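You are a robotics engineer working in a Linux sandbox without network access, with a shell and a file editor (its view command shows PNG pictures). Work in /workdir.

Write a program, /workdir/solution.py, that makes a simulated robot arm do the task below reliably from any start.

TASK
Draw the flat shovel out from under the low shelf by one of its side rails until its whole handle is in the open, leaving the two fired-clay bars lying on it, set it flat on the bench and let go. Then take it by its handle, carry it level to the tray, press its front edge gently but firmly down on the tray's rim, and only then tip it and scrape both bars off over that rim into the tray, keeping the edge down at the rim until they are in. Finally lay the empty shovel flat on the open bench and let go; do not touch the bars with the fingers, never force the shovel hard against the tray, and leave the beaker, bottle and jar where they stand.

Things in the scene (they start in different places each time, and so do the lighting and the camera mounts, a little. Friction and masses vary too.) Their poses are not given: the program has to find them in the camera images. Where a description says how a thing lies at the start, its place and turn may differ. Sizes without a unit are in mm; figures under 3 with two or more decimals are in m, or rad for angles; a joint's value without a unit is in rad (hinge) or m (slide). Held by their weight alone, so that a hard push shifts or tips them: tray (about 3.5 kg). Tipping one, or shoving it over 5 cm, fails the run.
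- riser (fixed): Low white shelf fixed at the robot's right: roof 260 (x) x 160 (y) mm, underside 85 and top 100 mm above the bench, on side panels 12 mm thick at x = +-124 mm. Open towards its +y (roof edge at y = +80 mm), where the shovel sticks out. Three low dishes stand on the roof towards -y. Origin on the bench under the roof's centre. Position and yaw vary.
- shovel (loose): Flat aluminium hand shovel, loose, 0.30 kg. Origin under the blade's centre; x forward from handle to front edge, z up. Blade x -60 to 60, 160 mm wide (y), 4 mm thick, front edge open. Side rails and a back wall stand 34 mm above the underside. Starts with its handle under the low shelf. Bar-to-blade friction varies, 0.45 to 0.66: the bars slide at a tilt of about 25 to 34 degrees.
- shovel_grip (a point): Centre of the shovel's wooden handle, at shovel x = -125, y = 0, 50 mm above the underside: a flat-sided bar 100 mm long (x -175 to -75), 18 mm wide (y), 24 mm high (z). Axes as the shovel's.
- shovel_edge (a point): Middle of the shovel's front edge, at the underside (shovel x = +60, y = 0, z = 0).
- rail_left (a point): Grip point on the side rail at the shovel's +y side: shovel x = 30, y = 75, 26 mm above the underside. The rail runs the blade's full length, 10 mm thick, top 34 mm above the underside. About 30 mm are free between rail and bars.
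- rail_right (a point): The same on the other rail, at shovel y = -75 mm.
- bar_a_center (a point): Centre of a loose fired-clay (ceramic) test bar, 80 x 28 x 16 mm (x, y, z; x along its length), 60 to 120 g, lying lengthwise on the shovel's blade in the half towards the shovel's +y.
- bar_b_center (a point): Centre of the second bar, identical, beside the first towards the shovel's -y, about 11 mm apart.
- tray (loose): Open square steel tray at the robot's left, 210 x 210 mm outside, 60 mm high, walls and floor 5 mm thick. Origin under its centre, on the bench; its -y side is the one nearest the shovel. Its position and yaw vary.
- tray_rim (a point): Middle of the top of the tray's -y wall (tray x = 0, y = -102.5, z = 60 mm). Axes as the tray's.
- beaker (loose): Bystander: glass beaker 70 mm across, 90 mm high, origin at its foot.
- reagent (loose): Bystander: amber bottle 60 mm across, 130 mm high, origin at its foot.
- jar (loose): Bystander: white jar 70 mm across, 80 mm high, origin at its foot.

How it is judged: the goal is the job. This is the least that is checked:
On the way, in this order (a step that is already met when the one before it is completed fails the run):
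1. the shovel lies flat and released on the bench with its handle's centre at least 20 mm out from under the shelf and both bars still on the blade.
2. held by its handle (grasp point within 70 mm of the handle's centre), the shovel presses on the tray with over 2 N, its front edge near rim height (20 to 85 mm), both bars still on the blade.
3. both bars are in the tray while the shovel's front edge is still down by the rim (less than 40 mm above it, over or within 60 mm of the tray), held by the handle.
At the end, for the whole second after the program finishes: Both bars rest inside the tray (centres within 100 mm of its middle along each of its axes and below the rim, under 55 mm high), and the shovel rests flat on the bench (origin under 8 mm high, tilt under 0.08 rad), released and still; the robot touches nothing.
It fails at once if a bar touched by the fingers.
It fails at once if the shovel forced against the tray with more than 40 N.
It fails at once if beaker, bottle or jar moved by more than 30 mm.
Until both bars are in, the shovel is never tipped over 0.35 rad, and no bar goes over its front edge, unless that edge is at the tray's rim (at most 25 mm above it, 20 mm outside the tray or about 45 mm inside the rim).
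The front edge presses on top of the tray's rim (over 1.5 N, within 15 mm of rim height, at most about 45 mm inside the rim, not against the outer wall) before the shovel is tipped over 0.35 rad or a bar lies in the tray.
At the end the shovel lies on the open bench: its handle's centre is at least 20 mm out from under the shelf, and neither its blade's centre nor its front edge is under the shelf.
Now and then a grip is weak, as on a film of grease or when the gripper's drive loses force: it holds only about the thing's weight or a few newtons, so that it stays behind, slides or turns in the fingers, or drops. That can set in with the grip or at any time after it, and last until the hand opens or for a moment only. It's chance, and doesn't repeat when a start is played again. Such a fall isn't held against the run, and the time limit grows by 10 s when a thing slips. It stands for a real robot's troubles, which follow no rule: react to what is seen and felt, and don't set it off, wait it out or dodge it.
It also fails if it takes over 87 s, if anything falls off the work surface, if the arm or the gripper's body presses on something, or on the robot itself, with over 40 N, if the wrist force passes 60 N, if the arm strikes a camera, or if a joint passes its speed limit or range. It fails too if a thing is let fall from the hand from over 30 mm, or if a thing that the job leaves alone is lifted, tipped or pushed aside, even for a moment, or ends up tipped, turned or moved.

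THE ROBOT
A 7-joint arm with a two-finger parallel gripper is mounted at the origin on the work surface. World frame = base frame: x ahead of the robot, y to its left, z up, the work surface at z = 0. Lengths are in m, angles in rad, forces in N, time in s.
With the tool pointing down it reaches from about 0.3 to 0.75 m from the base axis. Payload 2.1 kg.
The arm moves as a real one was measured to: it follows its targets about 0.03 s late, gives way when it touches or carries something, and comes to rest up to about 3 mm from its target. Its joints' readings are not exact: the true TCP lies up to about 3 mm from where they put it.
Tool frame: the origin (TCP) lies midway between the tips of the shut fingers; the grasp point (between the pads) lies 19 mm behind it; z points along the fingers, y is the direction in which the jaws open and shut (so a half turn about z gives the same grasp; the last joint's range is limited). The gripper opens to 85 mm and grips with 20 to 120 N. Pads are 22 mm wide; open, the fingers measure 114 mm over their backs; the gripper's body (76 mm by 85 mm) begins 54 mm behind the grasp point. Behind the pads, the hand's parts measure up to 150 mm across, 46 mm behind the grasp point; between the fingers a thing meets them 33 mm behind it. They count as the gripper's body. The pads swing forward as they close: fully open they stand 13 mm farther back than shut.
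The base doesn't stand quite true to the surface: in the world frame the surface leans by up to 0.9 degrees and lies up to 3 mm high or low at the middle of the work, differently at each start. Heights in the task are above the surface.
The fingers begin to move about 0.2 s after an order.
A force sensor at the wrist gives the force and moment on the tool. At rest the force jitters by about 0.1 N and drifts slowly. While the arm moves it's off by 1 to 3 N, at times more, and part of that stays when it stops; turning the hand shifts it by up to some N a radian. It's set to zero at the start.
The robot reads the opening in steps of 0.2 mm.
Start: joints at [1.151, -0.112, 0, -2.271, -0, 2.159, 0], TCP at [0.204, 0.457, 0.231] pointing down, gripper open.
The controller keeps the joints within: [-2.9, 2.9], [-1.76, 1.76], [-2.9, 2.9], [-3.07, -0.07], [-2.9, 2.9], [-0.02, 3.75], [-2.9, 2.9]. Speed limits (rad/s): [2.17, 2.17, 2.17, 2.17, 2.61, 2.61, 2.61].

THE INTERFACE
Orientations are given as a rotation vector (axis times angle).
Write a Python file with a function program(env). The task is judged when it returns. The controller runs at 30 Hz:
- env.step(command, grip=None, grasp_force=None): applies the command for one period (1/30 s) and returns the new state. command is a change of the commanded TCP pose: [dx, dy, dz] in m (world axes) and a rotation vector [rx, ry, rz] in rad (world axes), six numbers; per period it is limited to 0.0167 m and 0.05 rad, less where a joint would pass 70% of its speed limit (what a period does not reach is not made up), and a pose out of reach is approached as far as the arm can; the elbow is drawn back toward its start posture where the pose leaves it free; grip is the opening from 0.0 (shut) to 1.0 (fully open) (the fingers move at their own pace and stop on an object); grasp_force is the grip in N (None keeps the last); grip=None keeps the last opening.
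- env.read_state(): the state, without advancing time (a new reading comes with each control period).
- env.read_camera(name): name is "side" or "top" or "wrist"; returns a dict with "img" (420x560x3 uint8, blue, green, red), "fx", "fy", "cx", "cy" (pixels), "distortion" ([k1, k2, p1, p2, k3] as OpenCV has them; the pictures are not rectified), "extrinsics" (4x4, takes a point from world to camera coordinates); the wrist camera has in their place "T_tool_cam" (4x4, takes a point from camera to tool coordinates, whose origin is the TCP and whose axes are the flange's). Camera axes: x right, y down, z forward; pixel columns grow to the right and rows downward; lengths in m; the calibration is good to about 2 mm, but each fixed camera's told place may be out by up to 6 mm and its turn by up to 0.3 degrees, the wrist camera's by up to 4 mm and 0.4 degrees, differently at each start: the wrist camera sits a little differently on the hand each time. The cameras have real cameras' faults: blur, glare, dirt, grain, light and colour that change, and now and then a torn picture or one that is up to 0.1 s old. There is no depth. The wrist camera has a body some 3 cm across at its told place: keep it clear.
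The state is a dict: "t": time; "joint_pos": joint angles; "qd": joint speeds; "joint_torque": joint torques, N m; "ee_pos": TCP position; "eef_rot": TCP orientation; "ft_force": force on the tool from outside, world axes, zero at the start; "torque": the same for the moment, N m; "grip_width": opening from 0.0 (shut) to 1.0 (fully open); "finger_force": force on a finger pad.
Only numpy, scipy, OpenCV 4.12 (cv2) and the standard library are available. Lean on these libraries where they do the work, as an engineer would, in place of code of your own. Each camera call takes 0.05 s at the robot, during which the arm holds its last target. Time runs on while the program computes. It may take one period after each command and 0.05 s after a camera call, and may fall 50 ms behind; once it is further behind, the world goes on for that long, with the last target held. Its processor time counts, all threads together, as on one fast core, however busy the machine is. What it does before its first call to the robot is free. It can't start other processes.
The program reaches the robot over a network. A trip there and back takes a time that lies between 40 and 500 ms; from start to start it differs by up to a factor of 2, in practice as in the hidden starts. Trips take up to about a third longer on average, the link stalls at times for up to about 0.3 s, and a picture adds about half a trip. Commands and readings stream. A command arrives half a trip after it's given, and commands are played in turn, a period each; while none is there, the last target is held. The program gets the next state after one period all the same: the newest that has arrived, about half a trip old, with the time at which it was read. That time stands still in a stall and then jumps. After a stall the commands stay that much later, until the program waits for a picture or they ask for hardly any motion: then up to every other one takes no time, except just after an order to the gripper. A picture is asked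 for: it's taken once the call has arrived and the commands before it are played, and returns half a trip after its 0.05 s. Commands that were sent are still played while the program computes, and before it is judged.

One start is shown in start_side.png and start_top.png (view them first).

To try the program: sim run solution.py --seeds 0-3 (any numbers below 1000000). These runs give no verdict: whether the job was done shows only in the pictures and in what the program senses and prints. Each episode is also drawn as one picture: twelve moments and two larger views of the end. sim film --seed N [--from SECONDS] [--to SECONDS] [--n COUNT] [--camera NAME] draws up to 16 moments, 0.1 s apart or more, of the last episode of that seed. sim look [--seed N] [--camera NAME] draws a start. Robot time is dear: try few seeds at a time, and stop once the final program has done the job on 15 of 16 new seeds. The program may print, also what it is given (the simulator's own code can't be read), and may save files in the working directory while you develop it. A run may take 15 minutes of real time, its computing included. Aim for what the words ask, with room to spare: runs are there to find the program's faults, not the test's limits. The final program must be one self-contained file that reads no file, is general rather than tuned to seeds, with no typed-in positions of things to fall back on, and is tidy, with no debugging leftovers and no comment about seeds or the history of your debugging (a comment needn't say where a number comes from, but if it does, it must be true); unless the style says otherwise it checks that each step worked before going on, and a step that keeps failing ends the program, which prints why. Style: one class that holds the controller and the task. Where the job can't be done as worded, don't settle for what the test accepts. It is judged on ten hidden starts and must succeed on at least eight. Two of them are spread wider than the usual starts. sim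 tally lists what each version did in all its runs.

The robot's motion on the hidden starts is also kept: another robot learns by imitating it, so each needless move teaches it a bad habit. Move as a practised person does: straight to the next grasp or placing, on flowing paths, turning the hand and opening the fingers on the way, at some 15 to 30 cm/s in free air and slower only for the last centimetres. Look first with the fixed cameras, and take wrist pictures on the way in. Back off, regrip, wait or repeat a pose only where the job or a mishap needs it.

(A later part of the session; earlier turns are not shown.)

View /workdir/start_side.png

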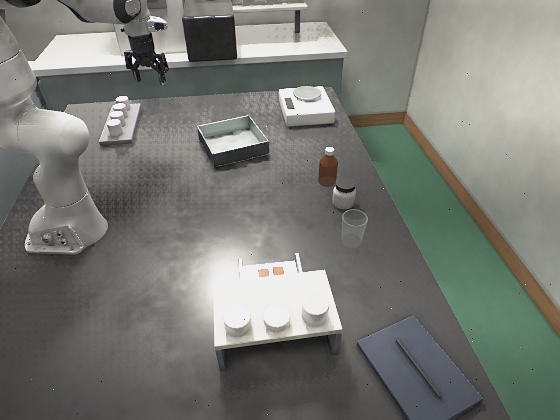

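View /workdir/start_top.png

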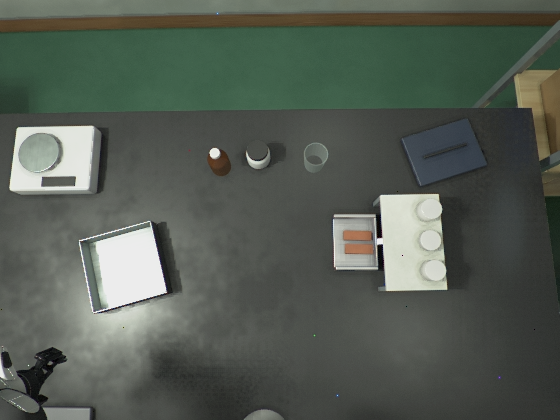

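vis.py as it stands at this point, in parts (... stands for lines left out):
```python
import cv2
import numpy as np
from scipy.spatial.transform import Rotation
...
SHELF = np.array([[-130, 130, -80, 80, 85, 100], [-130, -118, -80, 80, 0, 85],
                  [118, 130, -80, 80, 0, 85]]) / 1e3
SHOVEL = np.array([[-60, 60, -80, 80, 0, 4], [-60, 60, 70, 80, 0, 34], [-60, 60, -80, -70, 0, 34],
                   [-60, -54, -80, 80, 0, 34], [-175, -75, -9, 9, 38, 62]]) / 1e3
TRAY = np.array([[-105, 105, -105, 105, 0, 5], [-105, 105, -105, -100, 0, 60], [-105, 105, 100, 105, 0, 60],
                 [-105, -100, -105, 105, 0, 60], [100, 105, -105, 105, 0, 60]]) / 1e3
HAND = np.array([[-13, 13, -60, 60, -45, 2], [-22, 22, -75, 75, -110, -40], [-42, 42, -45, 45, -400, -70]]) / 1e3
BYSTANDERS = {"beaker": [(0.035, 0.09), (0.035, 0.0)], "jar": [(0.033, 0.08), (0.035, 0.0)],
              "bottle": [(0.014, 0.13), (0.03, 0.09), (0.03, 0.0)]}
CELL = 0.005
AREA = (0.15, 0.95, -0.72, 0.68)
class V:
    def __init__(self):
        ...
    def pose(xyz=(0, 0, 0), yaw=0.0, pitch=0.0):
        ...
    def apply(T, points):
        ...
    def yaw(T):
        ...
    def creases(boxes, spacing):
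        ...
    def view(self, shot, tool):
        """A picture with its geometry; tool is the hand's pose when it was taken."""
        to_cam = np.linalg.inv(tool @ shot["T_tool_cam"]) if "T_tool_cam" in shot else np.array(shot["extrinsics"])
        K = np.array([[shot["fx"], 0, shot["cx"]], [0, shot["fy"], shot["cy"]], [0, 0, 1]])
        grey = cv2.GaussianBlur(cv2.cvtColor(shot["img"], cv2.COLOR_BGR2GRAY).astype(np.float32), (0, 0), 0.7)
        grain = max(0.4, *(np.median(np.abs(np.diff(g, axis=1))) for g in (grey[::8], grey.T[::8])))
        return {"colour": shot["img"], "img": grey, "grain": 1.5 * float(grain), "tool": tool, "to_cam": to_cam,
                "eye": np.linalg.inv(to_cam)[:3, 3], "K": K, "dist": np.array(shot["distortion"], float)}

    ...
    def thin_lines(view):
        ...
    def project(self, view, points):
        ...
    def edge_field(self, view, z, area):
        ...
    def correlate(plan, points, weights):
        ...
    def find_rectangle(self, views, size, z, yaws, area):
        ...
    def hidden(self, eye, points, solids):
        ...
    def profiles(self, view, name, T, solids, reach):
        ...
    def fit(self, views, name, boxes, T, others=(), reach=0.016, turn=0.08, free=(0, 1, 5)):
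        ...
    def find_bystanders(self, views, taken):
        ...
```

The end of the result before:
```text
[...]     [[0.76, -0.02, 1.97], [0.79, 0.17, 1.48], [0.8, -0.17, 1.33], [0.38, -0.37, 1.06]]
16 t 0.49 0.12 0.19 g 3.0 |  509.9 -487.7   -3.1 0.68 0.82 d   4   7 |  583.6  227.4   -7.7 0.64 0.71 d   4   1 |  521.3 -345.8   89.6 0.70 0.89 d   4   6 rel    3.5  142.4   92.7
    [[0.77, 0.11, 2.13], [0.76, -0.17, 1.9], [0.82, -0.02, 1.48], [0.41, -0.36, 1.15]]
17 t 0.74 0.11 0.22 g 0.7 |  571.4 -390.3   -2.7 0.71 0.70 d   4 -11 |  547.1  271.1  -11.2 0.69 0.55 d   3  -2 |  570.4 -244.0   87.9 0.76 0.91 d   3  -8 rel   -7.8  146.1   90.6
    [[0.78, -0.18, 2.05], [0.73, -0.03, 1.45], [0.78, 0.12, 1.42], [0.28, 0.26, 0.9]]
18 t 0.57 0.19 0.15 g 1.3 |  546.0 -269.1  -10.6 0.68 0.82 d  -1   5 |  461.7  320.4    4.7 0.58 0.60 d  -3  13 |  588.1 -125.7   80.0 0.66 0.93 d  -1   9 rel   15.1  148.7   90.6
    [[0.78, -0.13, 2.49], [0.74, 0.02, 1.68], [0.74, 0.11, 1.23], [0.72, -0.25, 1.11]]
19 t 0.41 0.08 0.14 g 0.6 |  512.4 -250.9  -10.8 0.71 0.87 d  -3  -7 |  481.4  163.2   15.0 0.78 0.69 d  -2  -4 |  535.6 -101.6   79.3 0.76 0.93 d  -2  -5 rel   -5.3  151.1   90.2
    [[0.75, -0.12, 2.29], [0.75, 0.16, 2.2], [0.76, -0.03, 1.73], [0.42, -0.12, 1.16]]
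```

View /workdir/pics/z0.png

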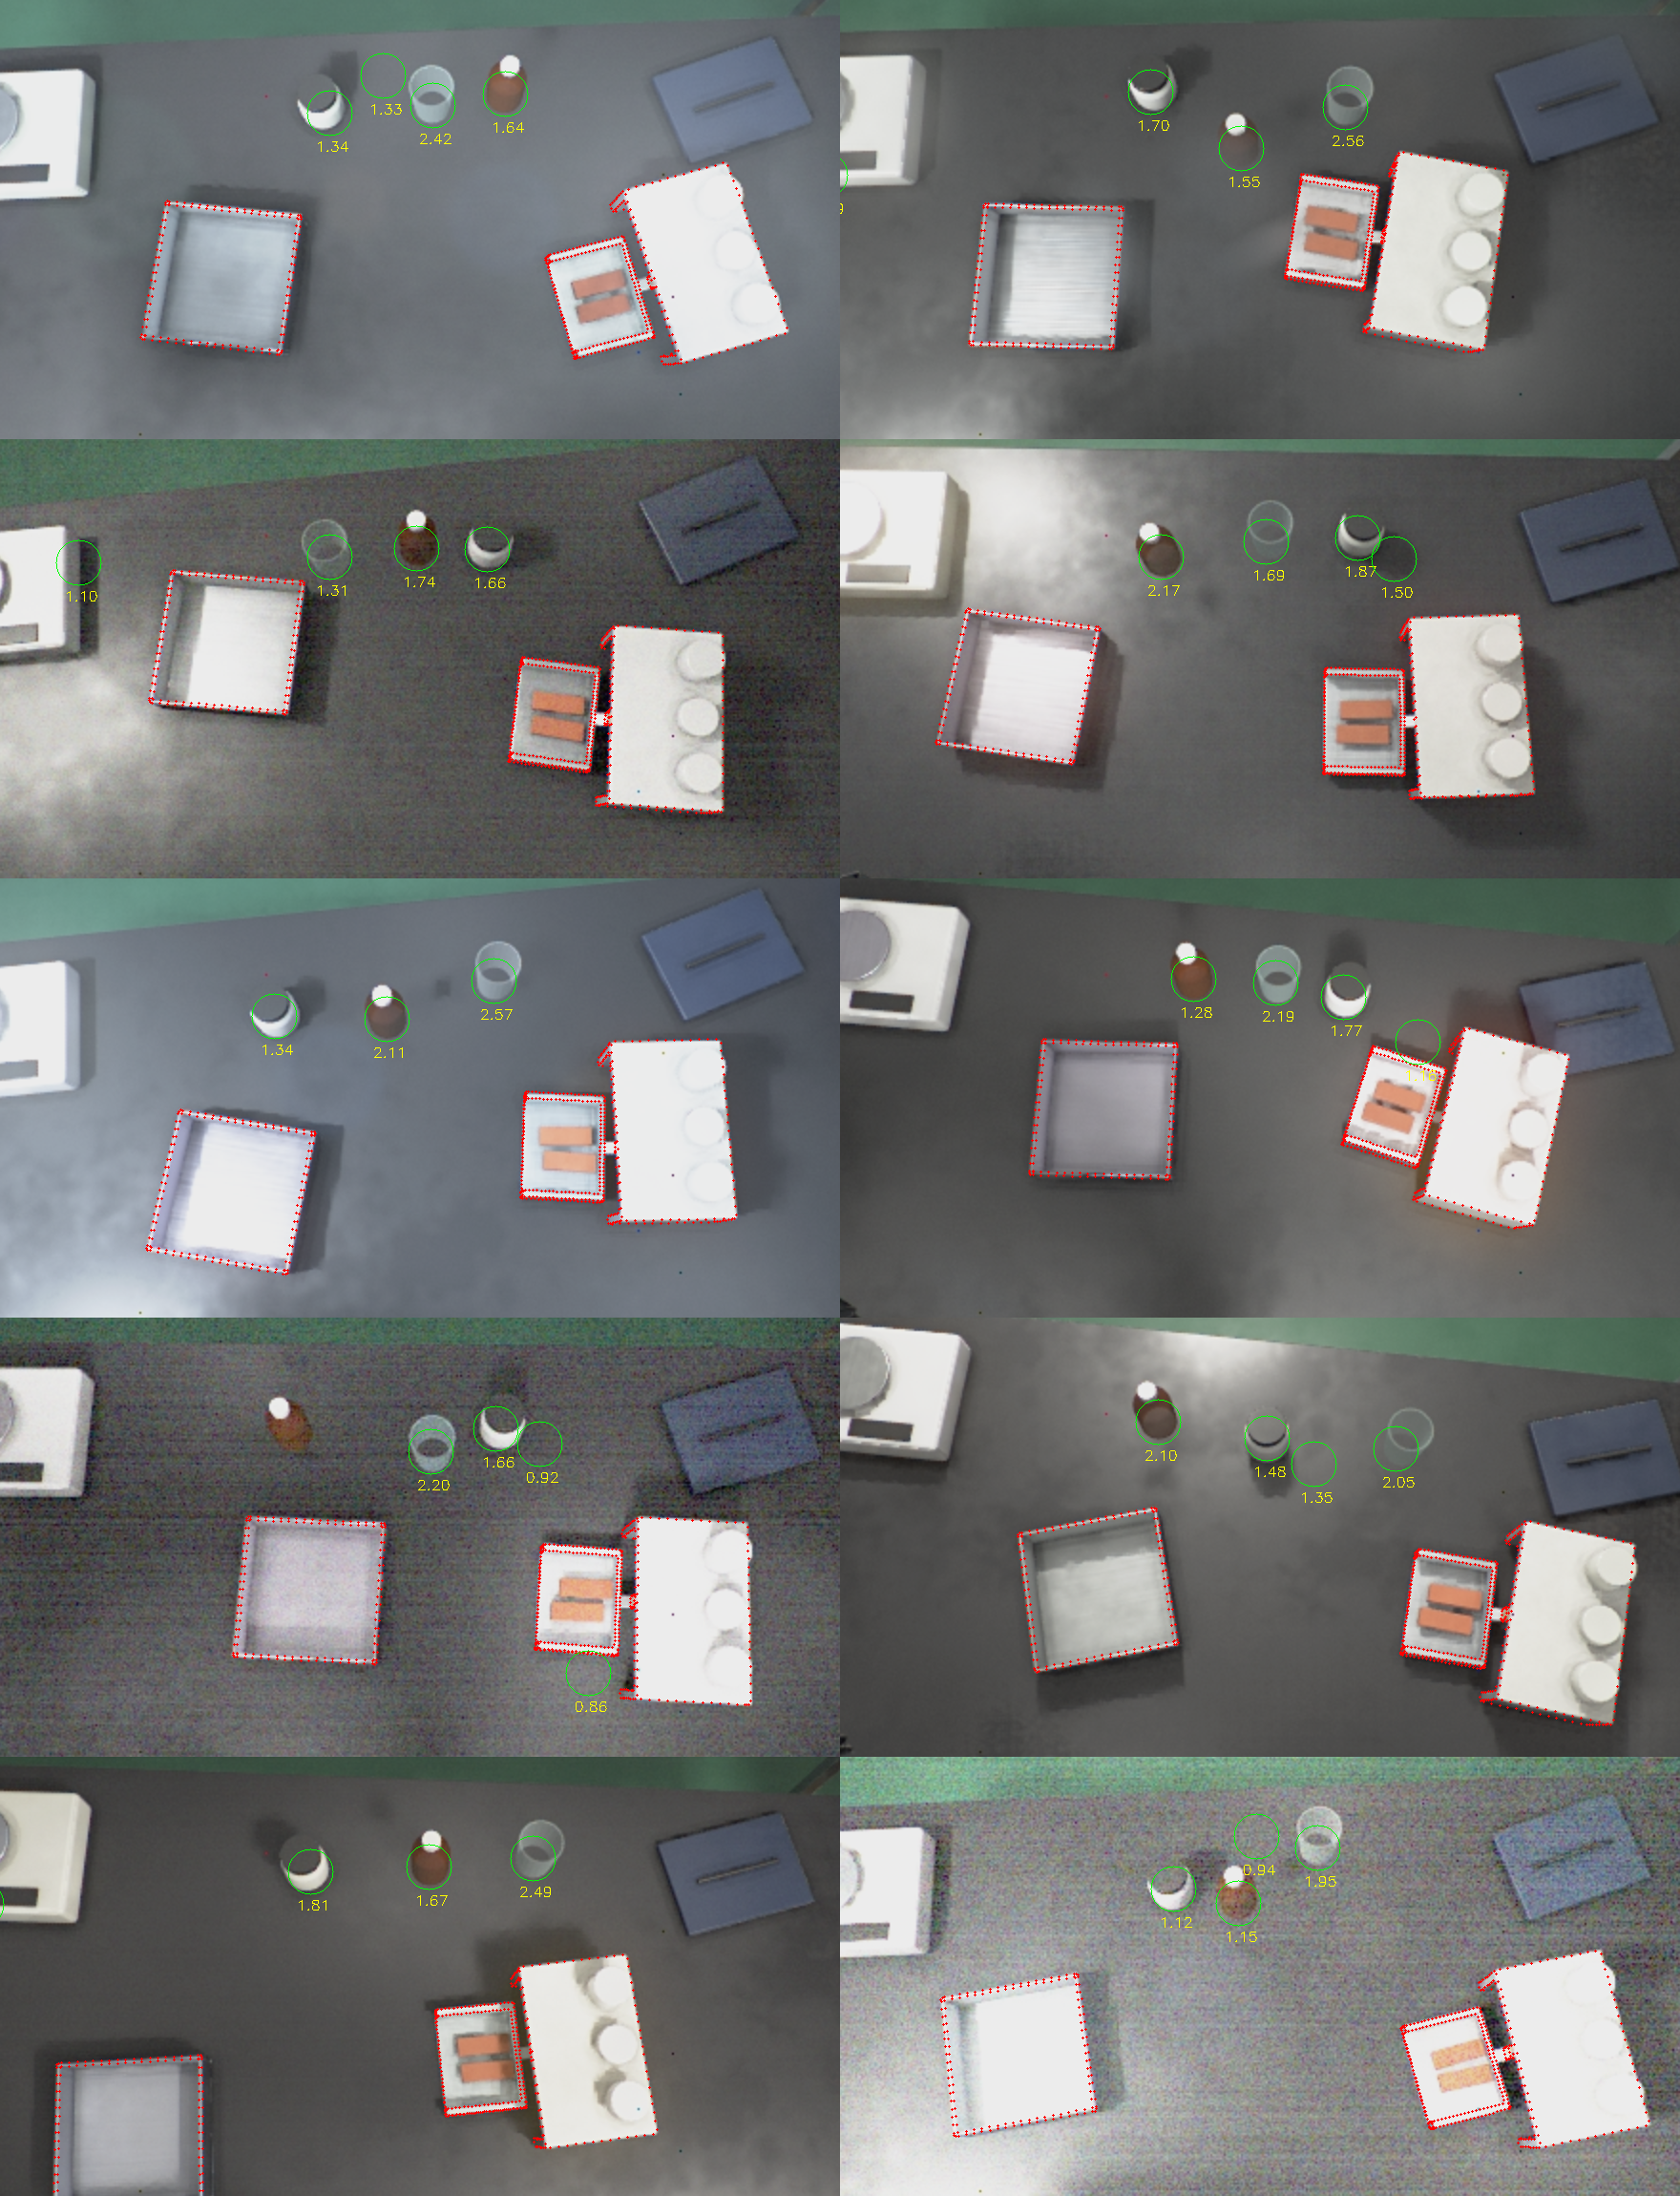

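```bash
cd /workdir; python3 - <<'E'
s=open('vis.py').read()
s=s.replace('cv2.cvtColor(shot["img"], cv2.COLOR_BGR2GRAY).astype(np.float32)','shot["img"] @ np.float32([0.55, 0.45, 0])')
open('vis.py','w').write(s)
E
export OMP_NUM_THREADS=1 OPENBLAS_NUM_THREADS=1; python3 t1.py | grep -v rel | cut -c1-100
cat > log.py <<'E'

import pickle as _pk, time as _tm, os as _os, traceback as _tb
class _Env:
    def __init__(s,e): s.e=e; s.rows=[]; s.shots=[]; s.marks=[]; s.obj=None
    def step(s,c,grip=None,grasp_force=None):
        r=s.e.step(c,grip=grip,grasp_force=grasp_force); s.rows.append((dict(r),np.array(c),grip,grasp_force,s.obj.target.copy() if s.obj else None)); return r
    def read_state(s): return s.e.read_state()
    def read_camera(s,n):
        r=s.e.read_camera(n); s.shots.append((n,r,dict(s.e.read_state()))); return r
def program(env):
    e=_Env(env); e.obj=ShovelJob(e)
    try: e.obj.run()
    except Exception: print(_tb.format_exc())
    f=f'd/run{int(_tm.time()*1000)}_{_os.getpid()}.pkl'
    _pk.dump({'rows':e.rows,'shots':e.shots,'vars':{k:v for k,v in vars(e.obj).items() if isinstance(v,(np.ndarray,float))}},open(f,'wb')); print('LOG',f)
E
cat > ctl.py <<'E'

DT = 1 / 30
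DOWN = np.diag([-1.0, 1, -1, 1])
class ShovelJob(V):
    def __init__(self, env):
        super().__init__()
        p,a=self.edges['tray'];k=p[:,2]>.059;self.edges['tray']=p[k],a[k]
        self.env=env
        self.state=env.read_state()
        self.target=self.tool()
    def tool(self):
        T=np.eye(4);T[:3,:3]=Rotation.from_rotvec(self.state['eef_rot']).as_matrix();T[:3,3]=self.state['ee_pos'];return T
    def step(self,T=None,**grip):
        T=self.target if T is None else T
        c=np.r_[T[:3,3]-self.target[:3,3],Rotation.from_matrix(T[:3,:3]@self.target[:3,:3].T).as_rotvec()]
        self.target=T
        self.state=self.env.step(c,**grip)
    def hold(self,t,**grip):
        for _ in range(round(t/DT)): self.step(**grip)
    def move(self, legs, held=np.eye(4), blend=.4, watch=None, **grip):
        poses=[self.target@np.linalg.inv(held)]+[T for T,_ in legs]
        R=Rotation.from_matrix([T[:3,:3] for T in poses])
        keys=np.c_[[T[:3,3] for T in poses],(R*R[0].inv()).as_rotvec()]
        d=np.diff(keys,axis=0)
        t=np.r_[0,np.cumsum(np.maximum(np.linalg.norm(d[:,:3],axis=1),.25*np.linalg.norm(d[:,3:],axis=1))/[v for _,v in legs]+1e-6)]
        w=np.hanning(round(blend/DT)+2)[1:-1]
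        ts=np.arange(-len(w)+2,np.ceil(t[-1]/DT)+len(w))*DT
        path=np.array([np.convolve(np.interp(ts,t,k),w/w.sum(),'valid') for k in keys.T]).T
        for p in path:
            T=np.eye(4);T[:3,:3]=(Rotation.from_rotvec(p[3:])*R[0]).as_matrix();T[:3,3]=p[:3]
            self.step(T@held,**grip)
            if watch and watch(): return False
        return True
    def look(self,n):
        s=self.env.read_camera(n);self.state=self.env.read_state();return self.view(s,self.tool())
    def say(self,n,T,q=0): print('%.2f'%self.state['t'],n,np.round(T[:3,3]*1e3,1),np.round(Rotation.from_matrix(T[:3,:3]).as_euler('ZYX',degrees=True),1),'%.2f'%q)
    def run(self):
        vs=[self.look('top'),self.look('side')];yaws=np.arange(-.6,.61,.08)
        sh=self.fit(vs[:1],'shelf',SHELF,self.find_rectangle(vs,(.26,.16),.1,yaws,(.15,.85,-.72,0)))[0]
        ws=[self.thin_lines(w) for w in vs]
        tr=self.fit(ws[:1],'tray',TRAY,self.find_rectangle(ws,(.205,.205),.06,yaws,(.15,.85,-.05,.62)))[0]
        S,q=self.fit(vs[:1],'shovel',SHOVEL,sh@self.pose([0,.15,0],np.pi/2),[(SHELF,sh)]);self.say('top',S,q)
        rail=self.pose([.03,.075,.015])@DOWN
        self.move([(self.pose([0,0,.075])@S@rail,.28)],blend=.6,grip=28/85);self.hold(.15)
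        w=self.look('wrist')
        for fr in [(0,1,2,3,4,5),(0,1,2,5)]:
            S2,q=self.fit([w],'shovel',SHOVEL,S,[(SHELF,sh)],free=fr);self.say('wrist',S2,q)
        S=S2;self.say('err',self.tool()@np.linalg.inv(self.target));print((self.tool()-self.target)[:3,3])
        self.move([(self.pose([0,0,.025])@S@rail,.15),(S@rail,.06)],blend=.3);self.look('wrist')
        self.hold(.8,grip=0,grasp_force=50);self.look('wrist')
        S=S@self.pose([.135,0,0]);self.move([(S,.15)],rail)
        self.hold(.5,grip=28/85)
        h=self.pose([-.11,0,.05],pitch=-.42)@DOWN@self.pose([0,0,.019])
        self.move([(self.pose([0,0,.085])@S@rail,.2),(S@h@self.pose([0,0,-.065]),.2)]);self.hold(.15,grip=.6)
        w=self.look('wrist');self.look('top');self.look('side');self.say('pred',S)
        for fr in [(0,1,2,3,4,5),(0,1,2,5)]:
            S2,q=self.fit([w],'shovel',SHOVEL,S,[(SHELF,sh)],free=fr);self.say('wrist',S2,q)
        S=S2
        self.move([(S@h,.1)],blend=.3);self.hold(1,grip=0,grasp_force=120);self.look('wrist')
        P=tr@self.pose([0,-.1025,.06],np.pi/2);E=self.pose([-.045,0,0]);up=lambda z:self.pose([0,0,z])
        self.move([(up(.02)@S,.1),(up(.02)@P@self.pose([-.05,0,0])@E,.18),(up(.018)@P@self.pose(pitch=.05)@E,.15)],h);self.hold(.4)
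        self.look('wrist');self.look('top');self.look('side')
        f0=self.state['ft_force'][2]
        self.move([(up(-.02)@P@self.pose(pitch=.05)@E,.015)],h,blend=.2,watch=lambda:self.state['ft_force'][2]-f0>3);self.hold(.6)
        held=np.linalg.inv(self.target@np.linalg.inv(h)@np.linalg.inv(E))@self.target
        P=self.target@np.linalg.inv(held);dz=0
        for a in np.r_[np.linspace(0,.62,60),np.full(30,.62)]:
            dz+=np.clip((self.state['ft_force'][2]-f0-5)*.00005,-.0005,.0005)
            self.step(up(dz)@P@self.pose(pitch=a)@held)
        self.look('wrist');self.look('top');self.look('side')
        self.move([(up(.03)@P@self.pose([-.03,0,0],pitch=.3),.1)],held);self.look('wrist');self.look('top');self.look('side')
        self.move([(up(.03)@S,.2)],h);self.hold(.3);self.look('wrist');self.look('top');self.look('side')
        f0=self.state['ft_force'][2]
        self.move([(up(-.01)@S,.02)],h,watch=lambda:self.state['ft_force'][2]-f0>3);self.hold(.3)
        self.hold(.6,grip=.6);self.move([(self.target@self.pose([0,0,-.08]),.2)])
E
cat vis.py ctl.py log.py > dev.py; sim run dev.py --seeds 0,3 2>&1 || sim run dev.py --seeds 0
```

```text
    [[0.8, -0.05, 2.47], [0.82, -0.17, 1.67], [0.86, 0.03, 1.34], [0.8, 0.12, 1.31]]
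    [[0.8, -0.18, 2.57], [0.74, -0.01, 1.78], [0.84, 0.14, 1.68], [0.71, 0.66, 1.0]]
    [[0.81, -0.05, 1.9], [0.8, -0.16, 1.65], [0.81, 0.1, 1.36], [0.85, 0.51, 1.12]]
    [[0.76, 0.16, 2.17], [0.8, -0.16, 1.89], [0.79, -0.02, 1.69], [0.76, -0.22, 1.5]]
    [[0.79, -0.17, 2.57], [0.74, 0.01, 2.2], [0.77, 0.19, 1.34], [0.24, 0.23, 1.27]]
    [[0.8, -0.03, 2.2], [0.8, -0.14, 1.73], [0.8, 0.11, 1.34], [0.73, -0.26, 1.11]]
    [[0.76, -0.05, 2.23], [0.8, -0.16, 1.67], [0.79, 0.17, 1.02], [0.78, -0.23, 0.92]]
    [[0.78, 0.18, 2.31], [0.78, -0.22, 2.13], [0.78, -0.01, 1.5], [0.74, -0.08, 1.35]]
    [[0.82, -0.22, 2.5], [0.8, -0.05, 1.91], [0.78, 0.14, 1.81], [0.71, 0.66, 1.12]]
    [[0.84, -0.14, 1.95], [0.75, 0.0, 1.35], [0.78, 0.11, 1.1], [0.86, -0.03, 0.94]]
    [[0.76, 0.13, 2.42], [0.76, -0.01, 1.8], [0.77, -0.16, 1.65], [0.79, 0.26, 1.16]]
    [[0.76, 0.01, 2.1], [0.82, -0.18, 1.88], [0.78, 0.12, 1.73], [0.78, 0.6, 1.03]]
    [[0.82, 0.04, 2.34], [0.82, -0.2, 1.71], [0.8, 0.15, 1.68], [0.86, 0.16, 1.19]]
    [[0.78, -0.19, 2.01], [0.8, 0.03, 1.63], [0.8, 0.16, 1.44], [0.71, 0.66, 0.84]]
    [[0.8, -0.03, 2.35], [0.79, -0.19, 2.17], [0.77, 0.18, 1.72], [0.83, -0.11, 1.05]]
    [[0.76, -0.02, 2.07], [0.79, 0.17, 1.71], [0.8, -0.17, 1.34], [0.38, -0.37, 1.03]]
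    [[0.77, 0.11, 2.16], [0.76, -0.17, 1.94], [0.82, -0.02, 1.94], [0.41, -0.36, 1.13]]
    [[0.78, -0.18, 2.11], [0.72, -0.03, 1.65], [0.78, 0.12, 1.42], [0.28, 0.26, 0.91]]
    [[0.78, -0.13, 2.51], [0.73, 0.01, 1.76], [0.74, 0.11, 1.25], [0.72, -0.25, 1.12]]
    [[0.75, 0.16, 2.44], [0.75, -0.12, 2.33], [0.76, -0.03, 1.73], [0.42, -0.12, 1.17]]
seed 0: ran (29.07 s, 0.17 s of it while the program computed)
  peaks (forces smoothed over 0.04 s; joint_speed as a share of its limit): {'wrist_N': 9.69, 'joint_speed': 0.44}
  printed:
    0.26 top [ 592.6 -147.5    0. ] [79.3  0.   0. ] 0.75
    3.92 wrist [ 587.9 -151.7    4.9] [79.4  0.6 -0. ] 0.63
    3.92 wrist [ 587.9 -151.6    4.6] [79.4  0.   0. ] 0.64
    3.92 err [ 0.1  1.  -0.7] [-0.  0.  0.] 0.00
    [ 9.05925252e-07  5.91251931e-04 -7.88684813e-04]
    10.23 pred [612.8 -18.9   4.6] [79.4  0.   0. ] 0.00
    10.23 wrist [613.7 -19.5   2.5] [79.3 -2.2 -0.6] 0.49
    10.23 wrist [612.7 -21.2   5.3] [79.7  0.   0. ] 0.43
    LOG d/run1799217716720_4347.pkl
seed 3: ran (29.08 s, 0.28 s of it while the program computed)
  peaks (forces smoothed over 0.04 s; joint_speed as a share of its limit): {'wrist_N': 42.25, 'joint_speed': 0.5}
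  printed:
    0.22 top [ 496.8 -172.4    0. ] [90.2  0.   0. ] 0.74
    3.66 wrist [ 484.7 -169.7    0.7] [90.6  0.8 -2.4] 0.68
    3.66 wrist [ 483.9 -169.3    2.1] [90.3  0.   0. ] 0.68
    3.66 err [-0.6  0.1  0.7] [ 0.   0.1 -0.1] 0.00
    [-0.00046982  0.00027609  0.00024548]
    9.80 pred [483.3 -34.3   2.1] [90.3  0.   0. ] 0.00
    9.80 wrist [499.1 -37.8  -2.2] [85.   0.8  0.1] 0.65
    9.80 wrist [499.1 -37.9  -2.2] [84.9  0.   0. ] 0.68
    LOG d/run1799217709808_4348.pkl
seed 0 drawn, picture: /workdir/pics/film_22_0.png
seed 3 drawn, picture: /workdir/pics/film_22_3.png
2 run
```

View /workdir/pics/film_22_0.png

```bash
cd /workdir; python3 -c "import matplotlib" ; cat > show.py <<'E'
import pickle,sys,cv2,numpy as np
from scipy.spatial.transform import Rotation
def plot(series,t,title,W=1800,H=200):
    im=np.full((H,W,3),255,np.uint8);a=np.array(series,float);lo,hi=a.min(),a.max()+1e-9
    X=lambda x:(60+(x-t[0])/(t[-1]-t[0])*(W-70));Y=lambda y:H-12-(y-lo)/(hi-lo)*(H-24)
    for s in range(int(t[0])+1,int(t[-1])+1): cv2.line(im,(int(X(s)),0),(int(X(s)),H),(225,)*3);cv2.putText(im,str(s),(int(X(s)),H-2),0,.35,(0,0,0))
    for y in np.linspace(lo,hi,5): cv2.line(im,(60,int(Y(y))),(W,int(Y(y))),(225,)*3);cv2.putText(im,'%.3g'%y,(2,int(Y(y))+4),0,.4,(0,0,0))
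    for s,c in zip(a,[(0,0,255),(0,160,0),(255,0,0)]): cv2.polylines(im,[np.int32(np.c_[X(t),Y(s)])],False,c,1,16)
    cv2.putText(im,title,(70,14),0,.5,(0,0,0));return im
d=pickle.load(open(sys.argv[1],'rb'));r=d['rows']
if len(sys.argv)>2: r=[x for x in r if float(sys.argv[2])<=x[0]['t']<=float(sys.argv[3])]
g=lambda k:np.array([x[0][k] for x in r]);t=g('t');tg=np.array([x[4][:3,3] for x in r])
R=Rotation.from_rotvec(g('eef_rot'))
cv2.imwrite('pics/plot.png',np.vstack([plot(g('ft_force').T,t,'F'),plot(R.inv().apply(g('torque')).T,t,'M tool'),plot([g('ee_pos')[:,2],tg[:,2]],t,'z'),plot(np.clip((g('ee_pos')-tg).T*1e3,-6,6),t,'err'),plot([np.clip(g('grip_width')*85,0,30)],t,'w'),plot([g('finger_force')],t,'ff')]))
ims=[]
for n,s,st in d['shots']:
    im=s['img'].copy();cv2.putText(im,'%s %.1f'%(n,st['t']),(5,20),0,.6,(0,255,255),2);ims.append(im)
while len(ims)%4: ims.append(0*ims[0])
cv2.imwrite('pics/shots.png',np.vstack([np.hstack(ims[i:i+4]) for i in range(0,len(ims),4)]))
E
python3 show.py d/run1799217716720_4347.pkl
```

View /workdir/pics/shots.png

View /workdir/pics/plot.png

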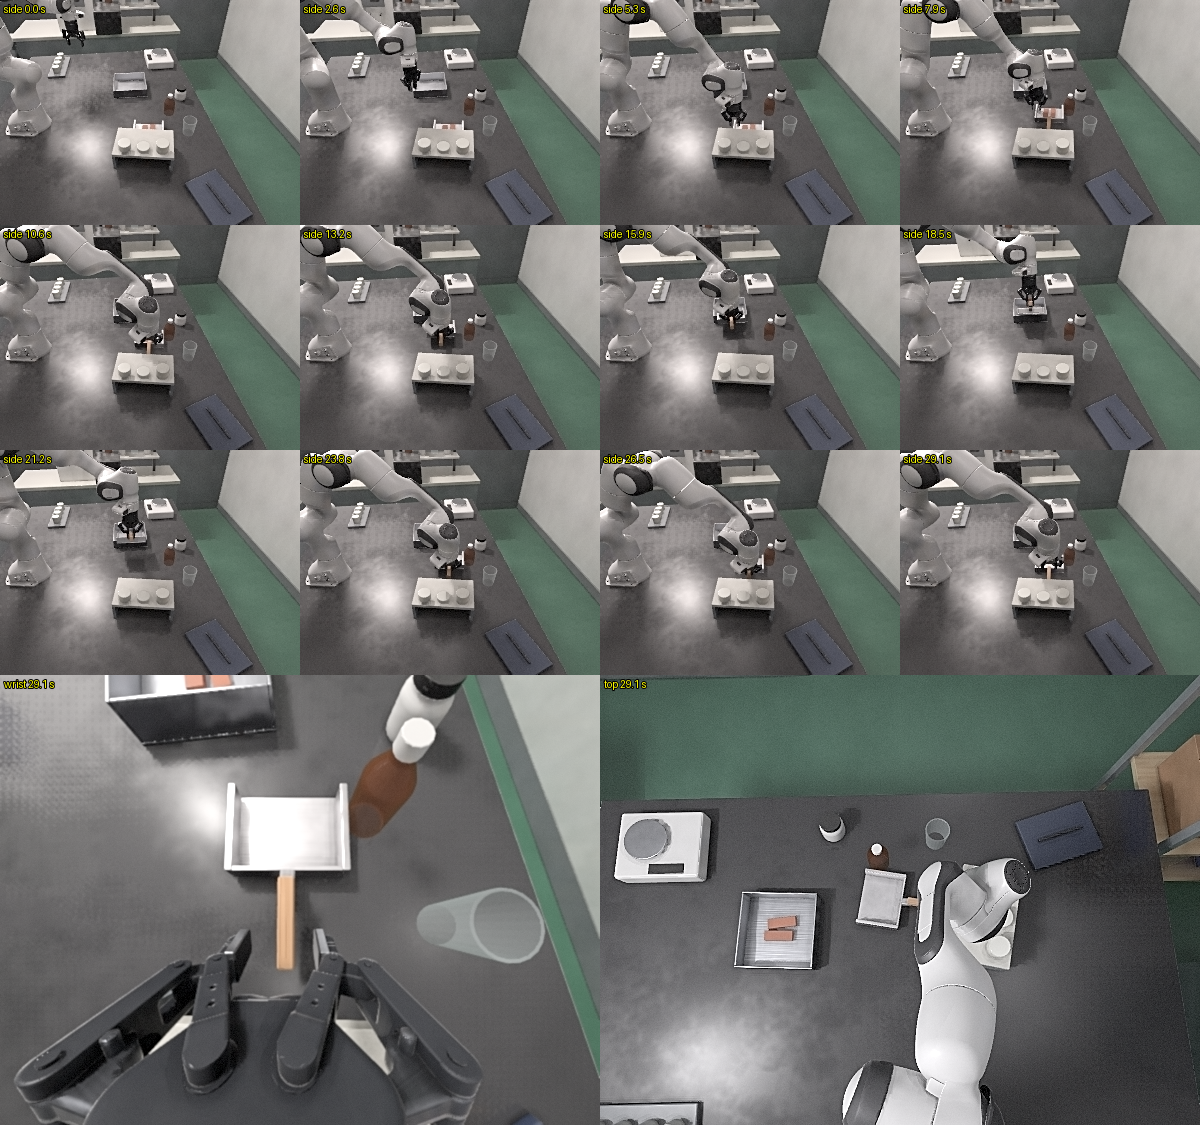

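```text
Traceback (most recent call last):
  File "<string>", line 1, in <module>
    import matplotlib
ModuleNotFoundError: No module named 'matplotlib'
```

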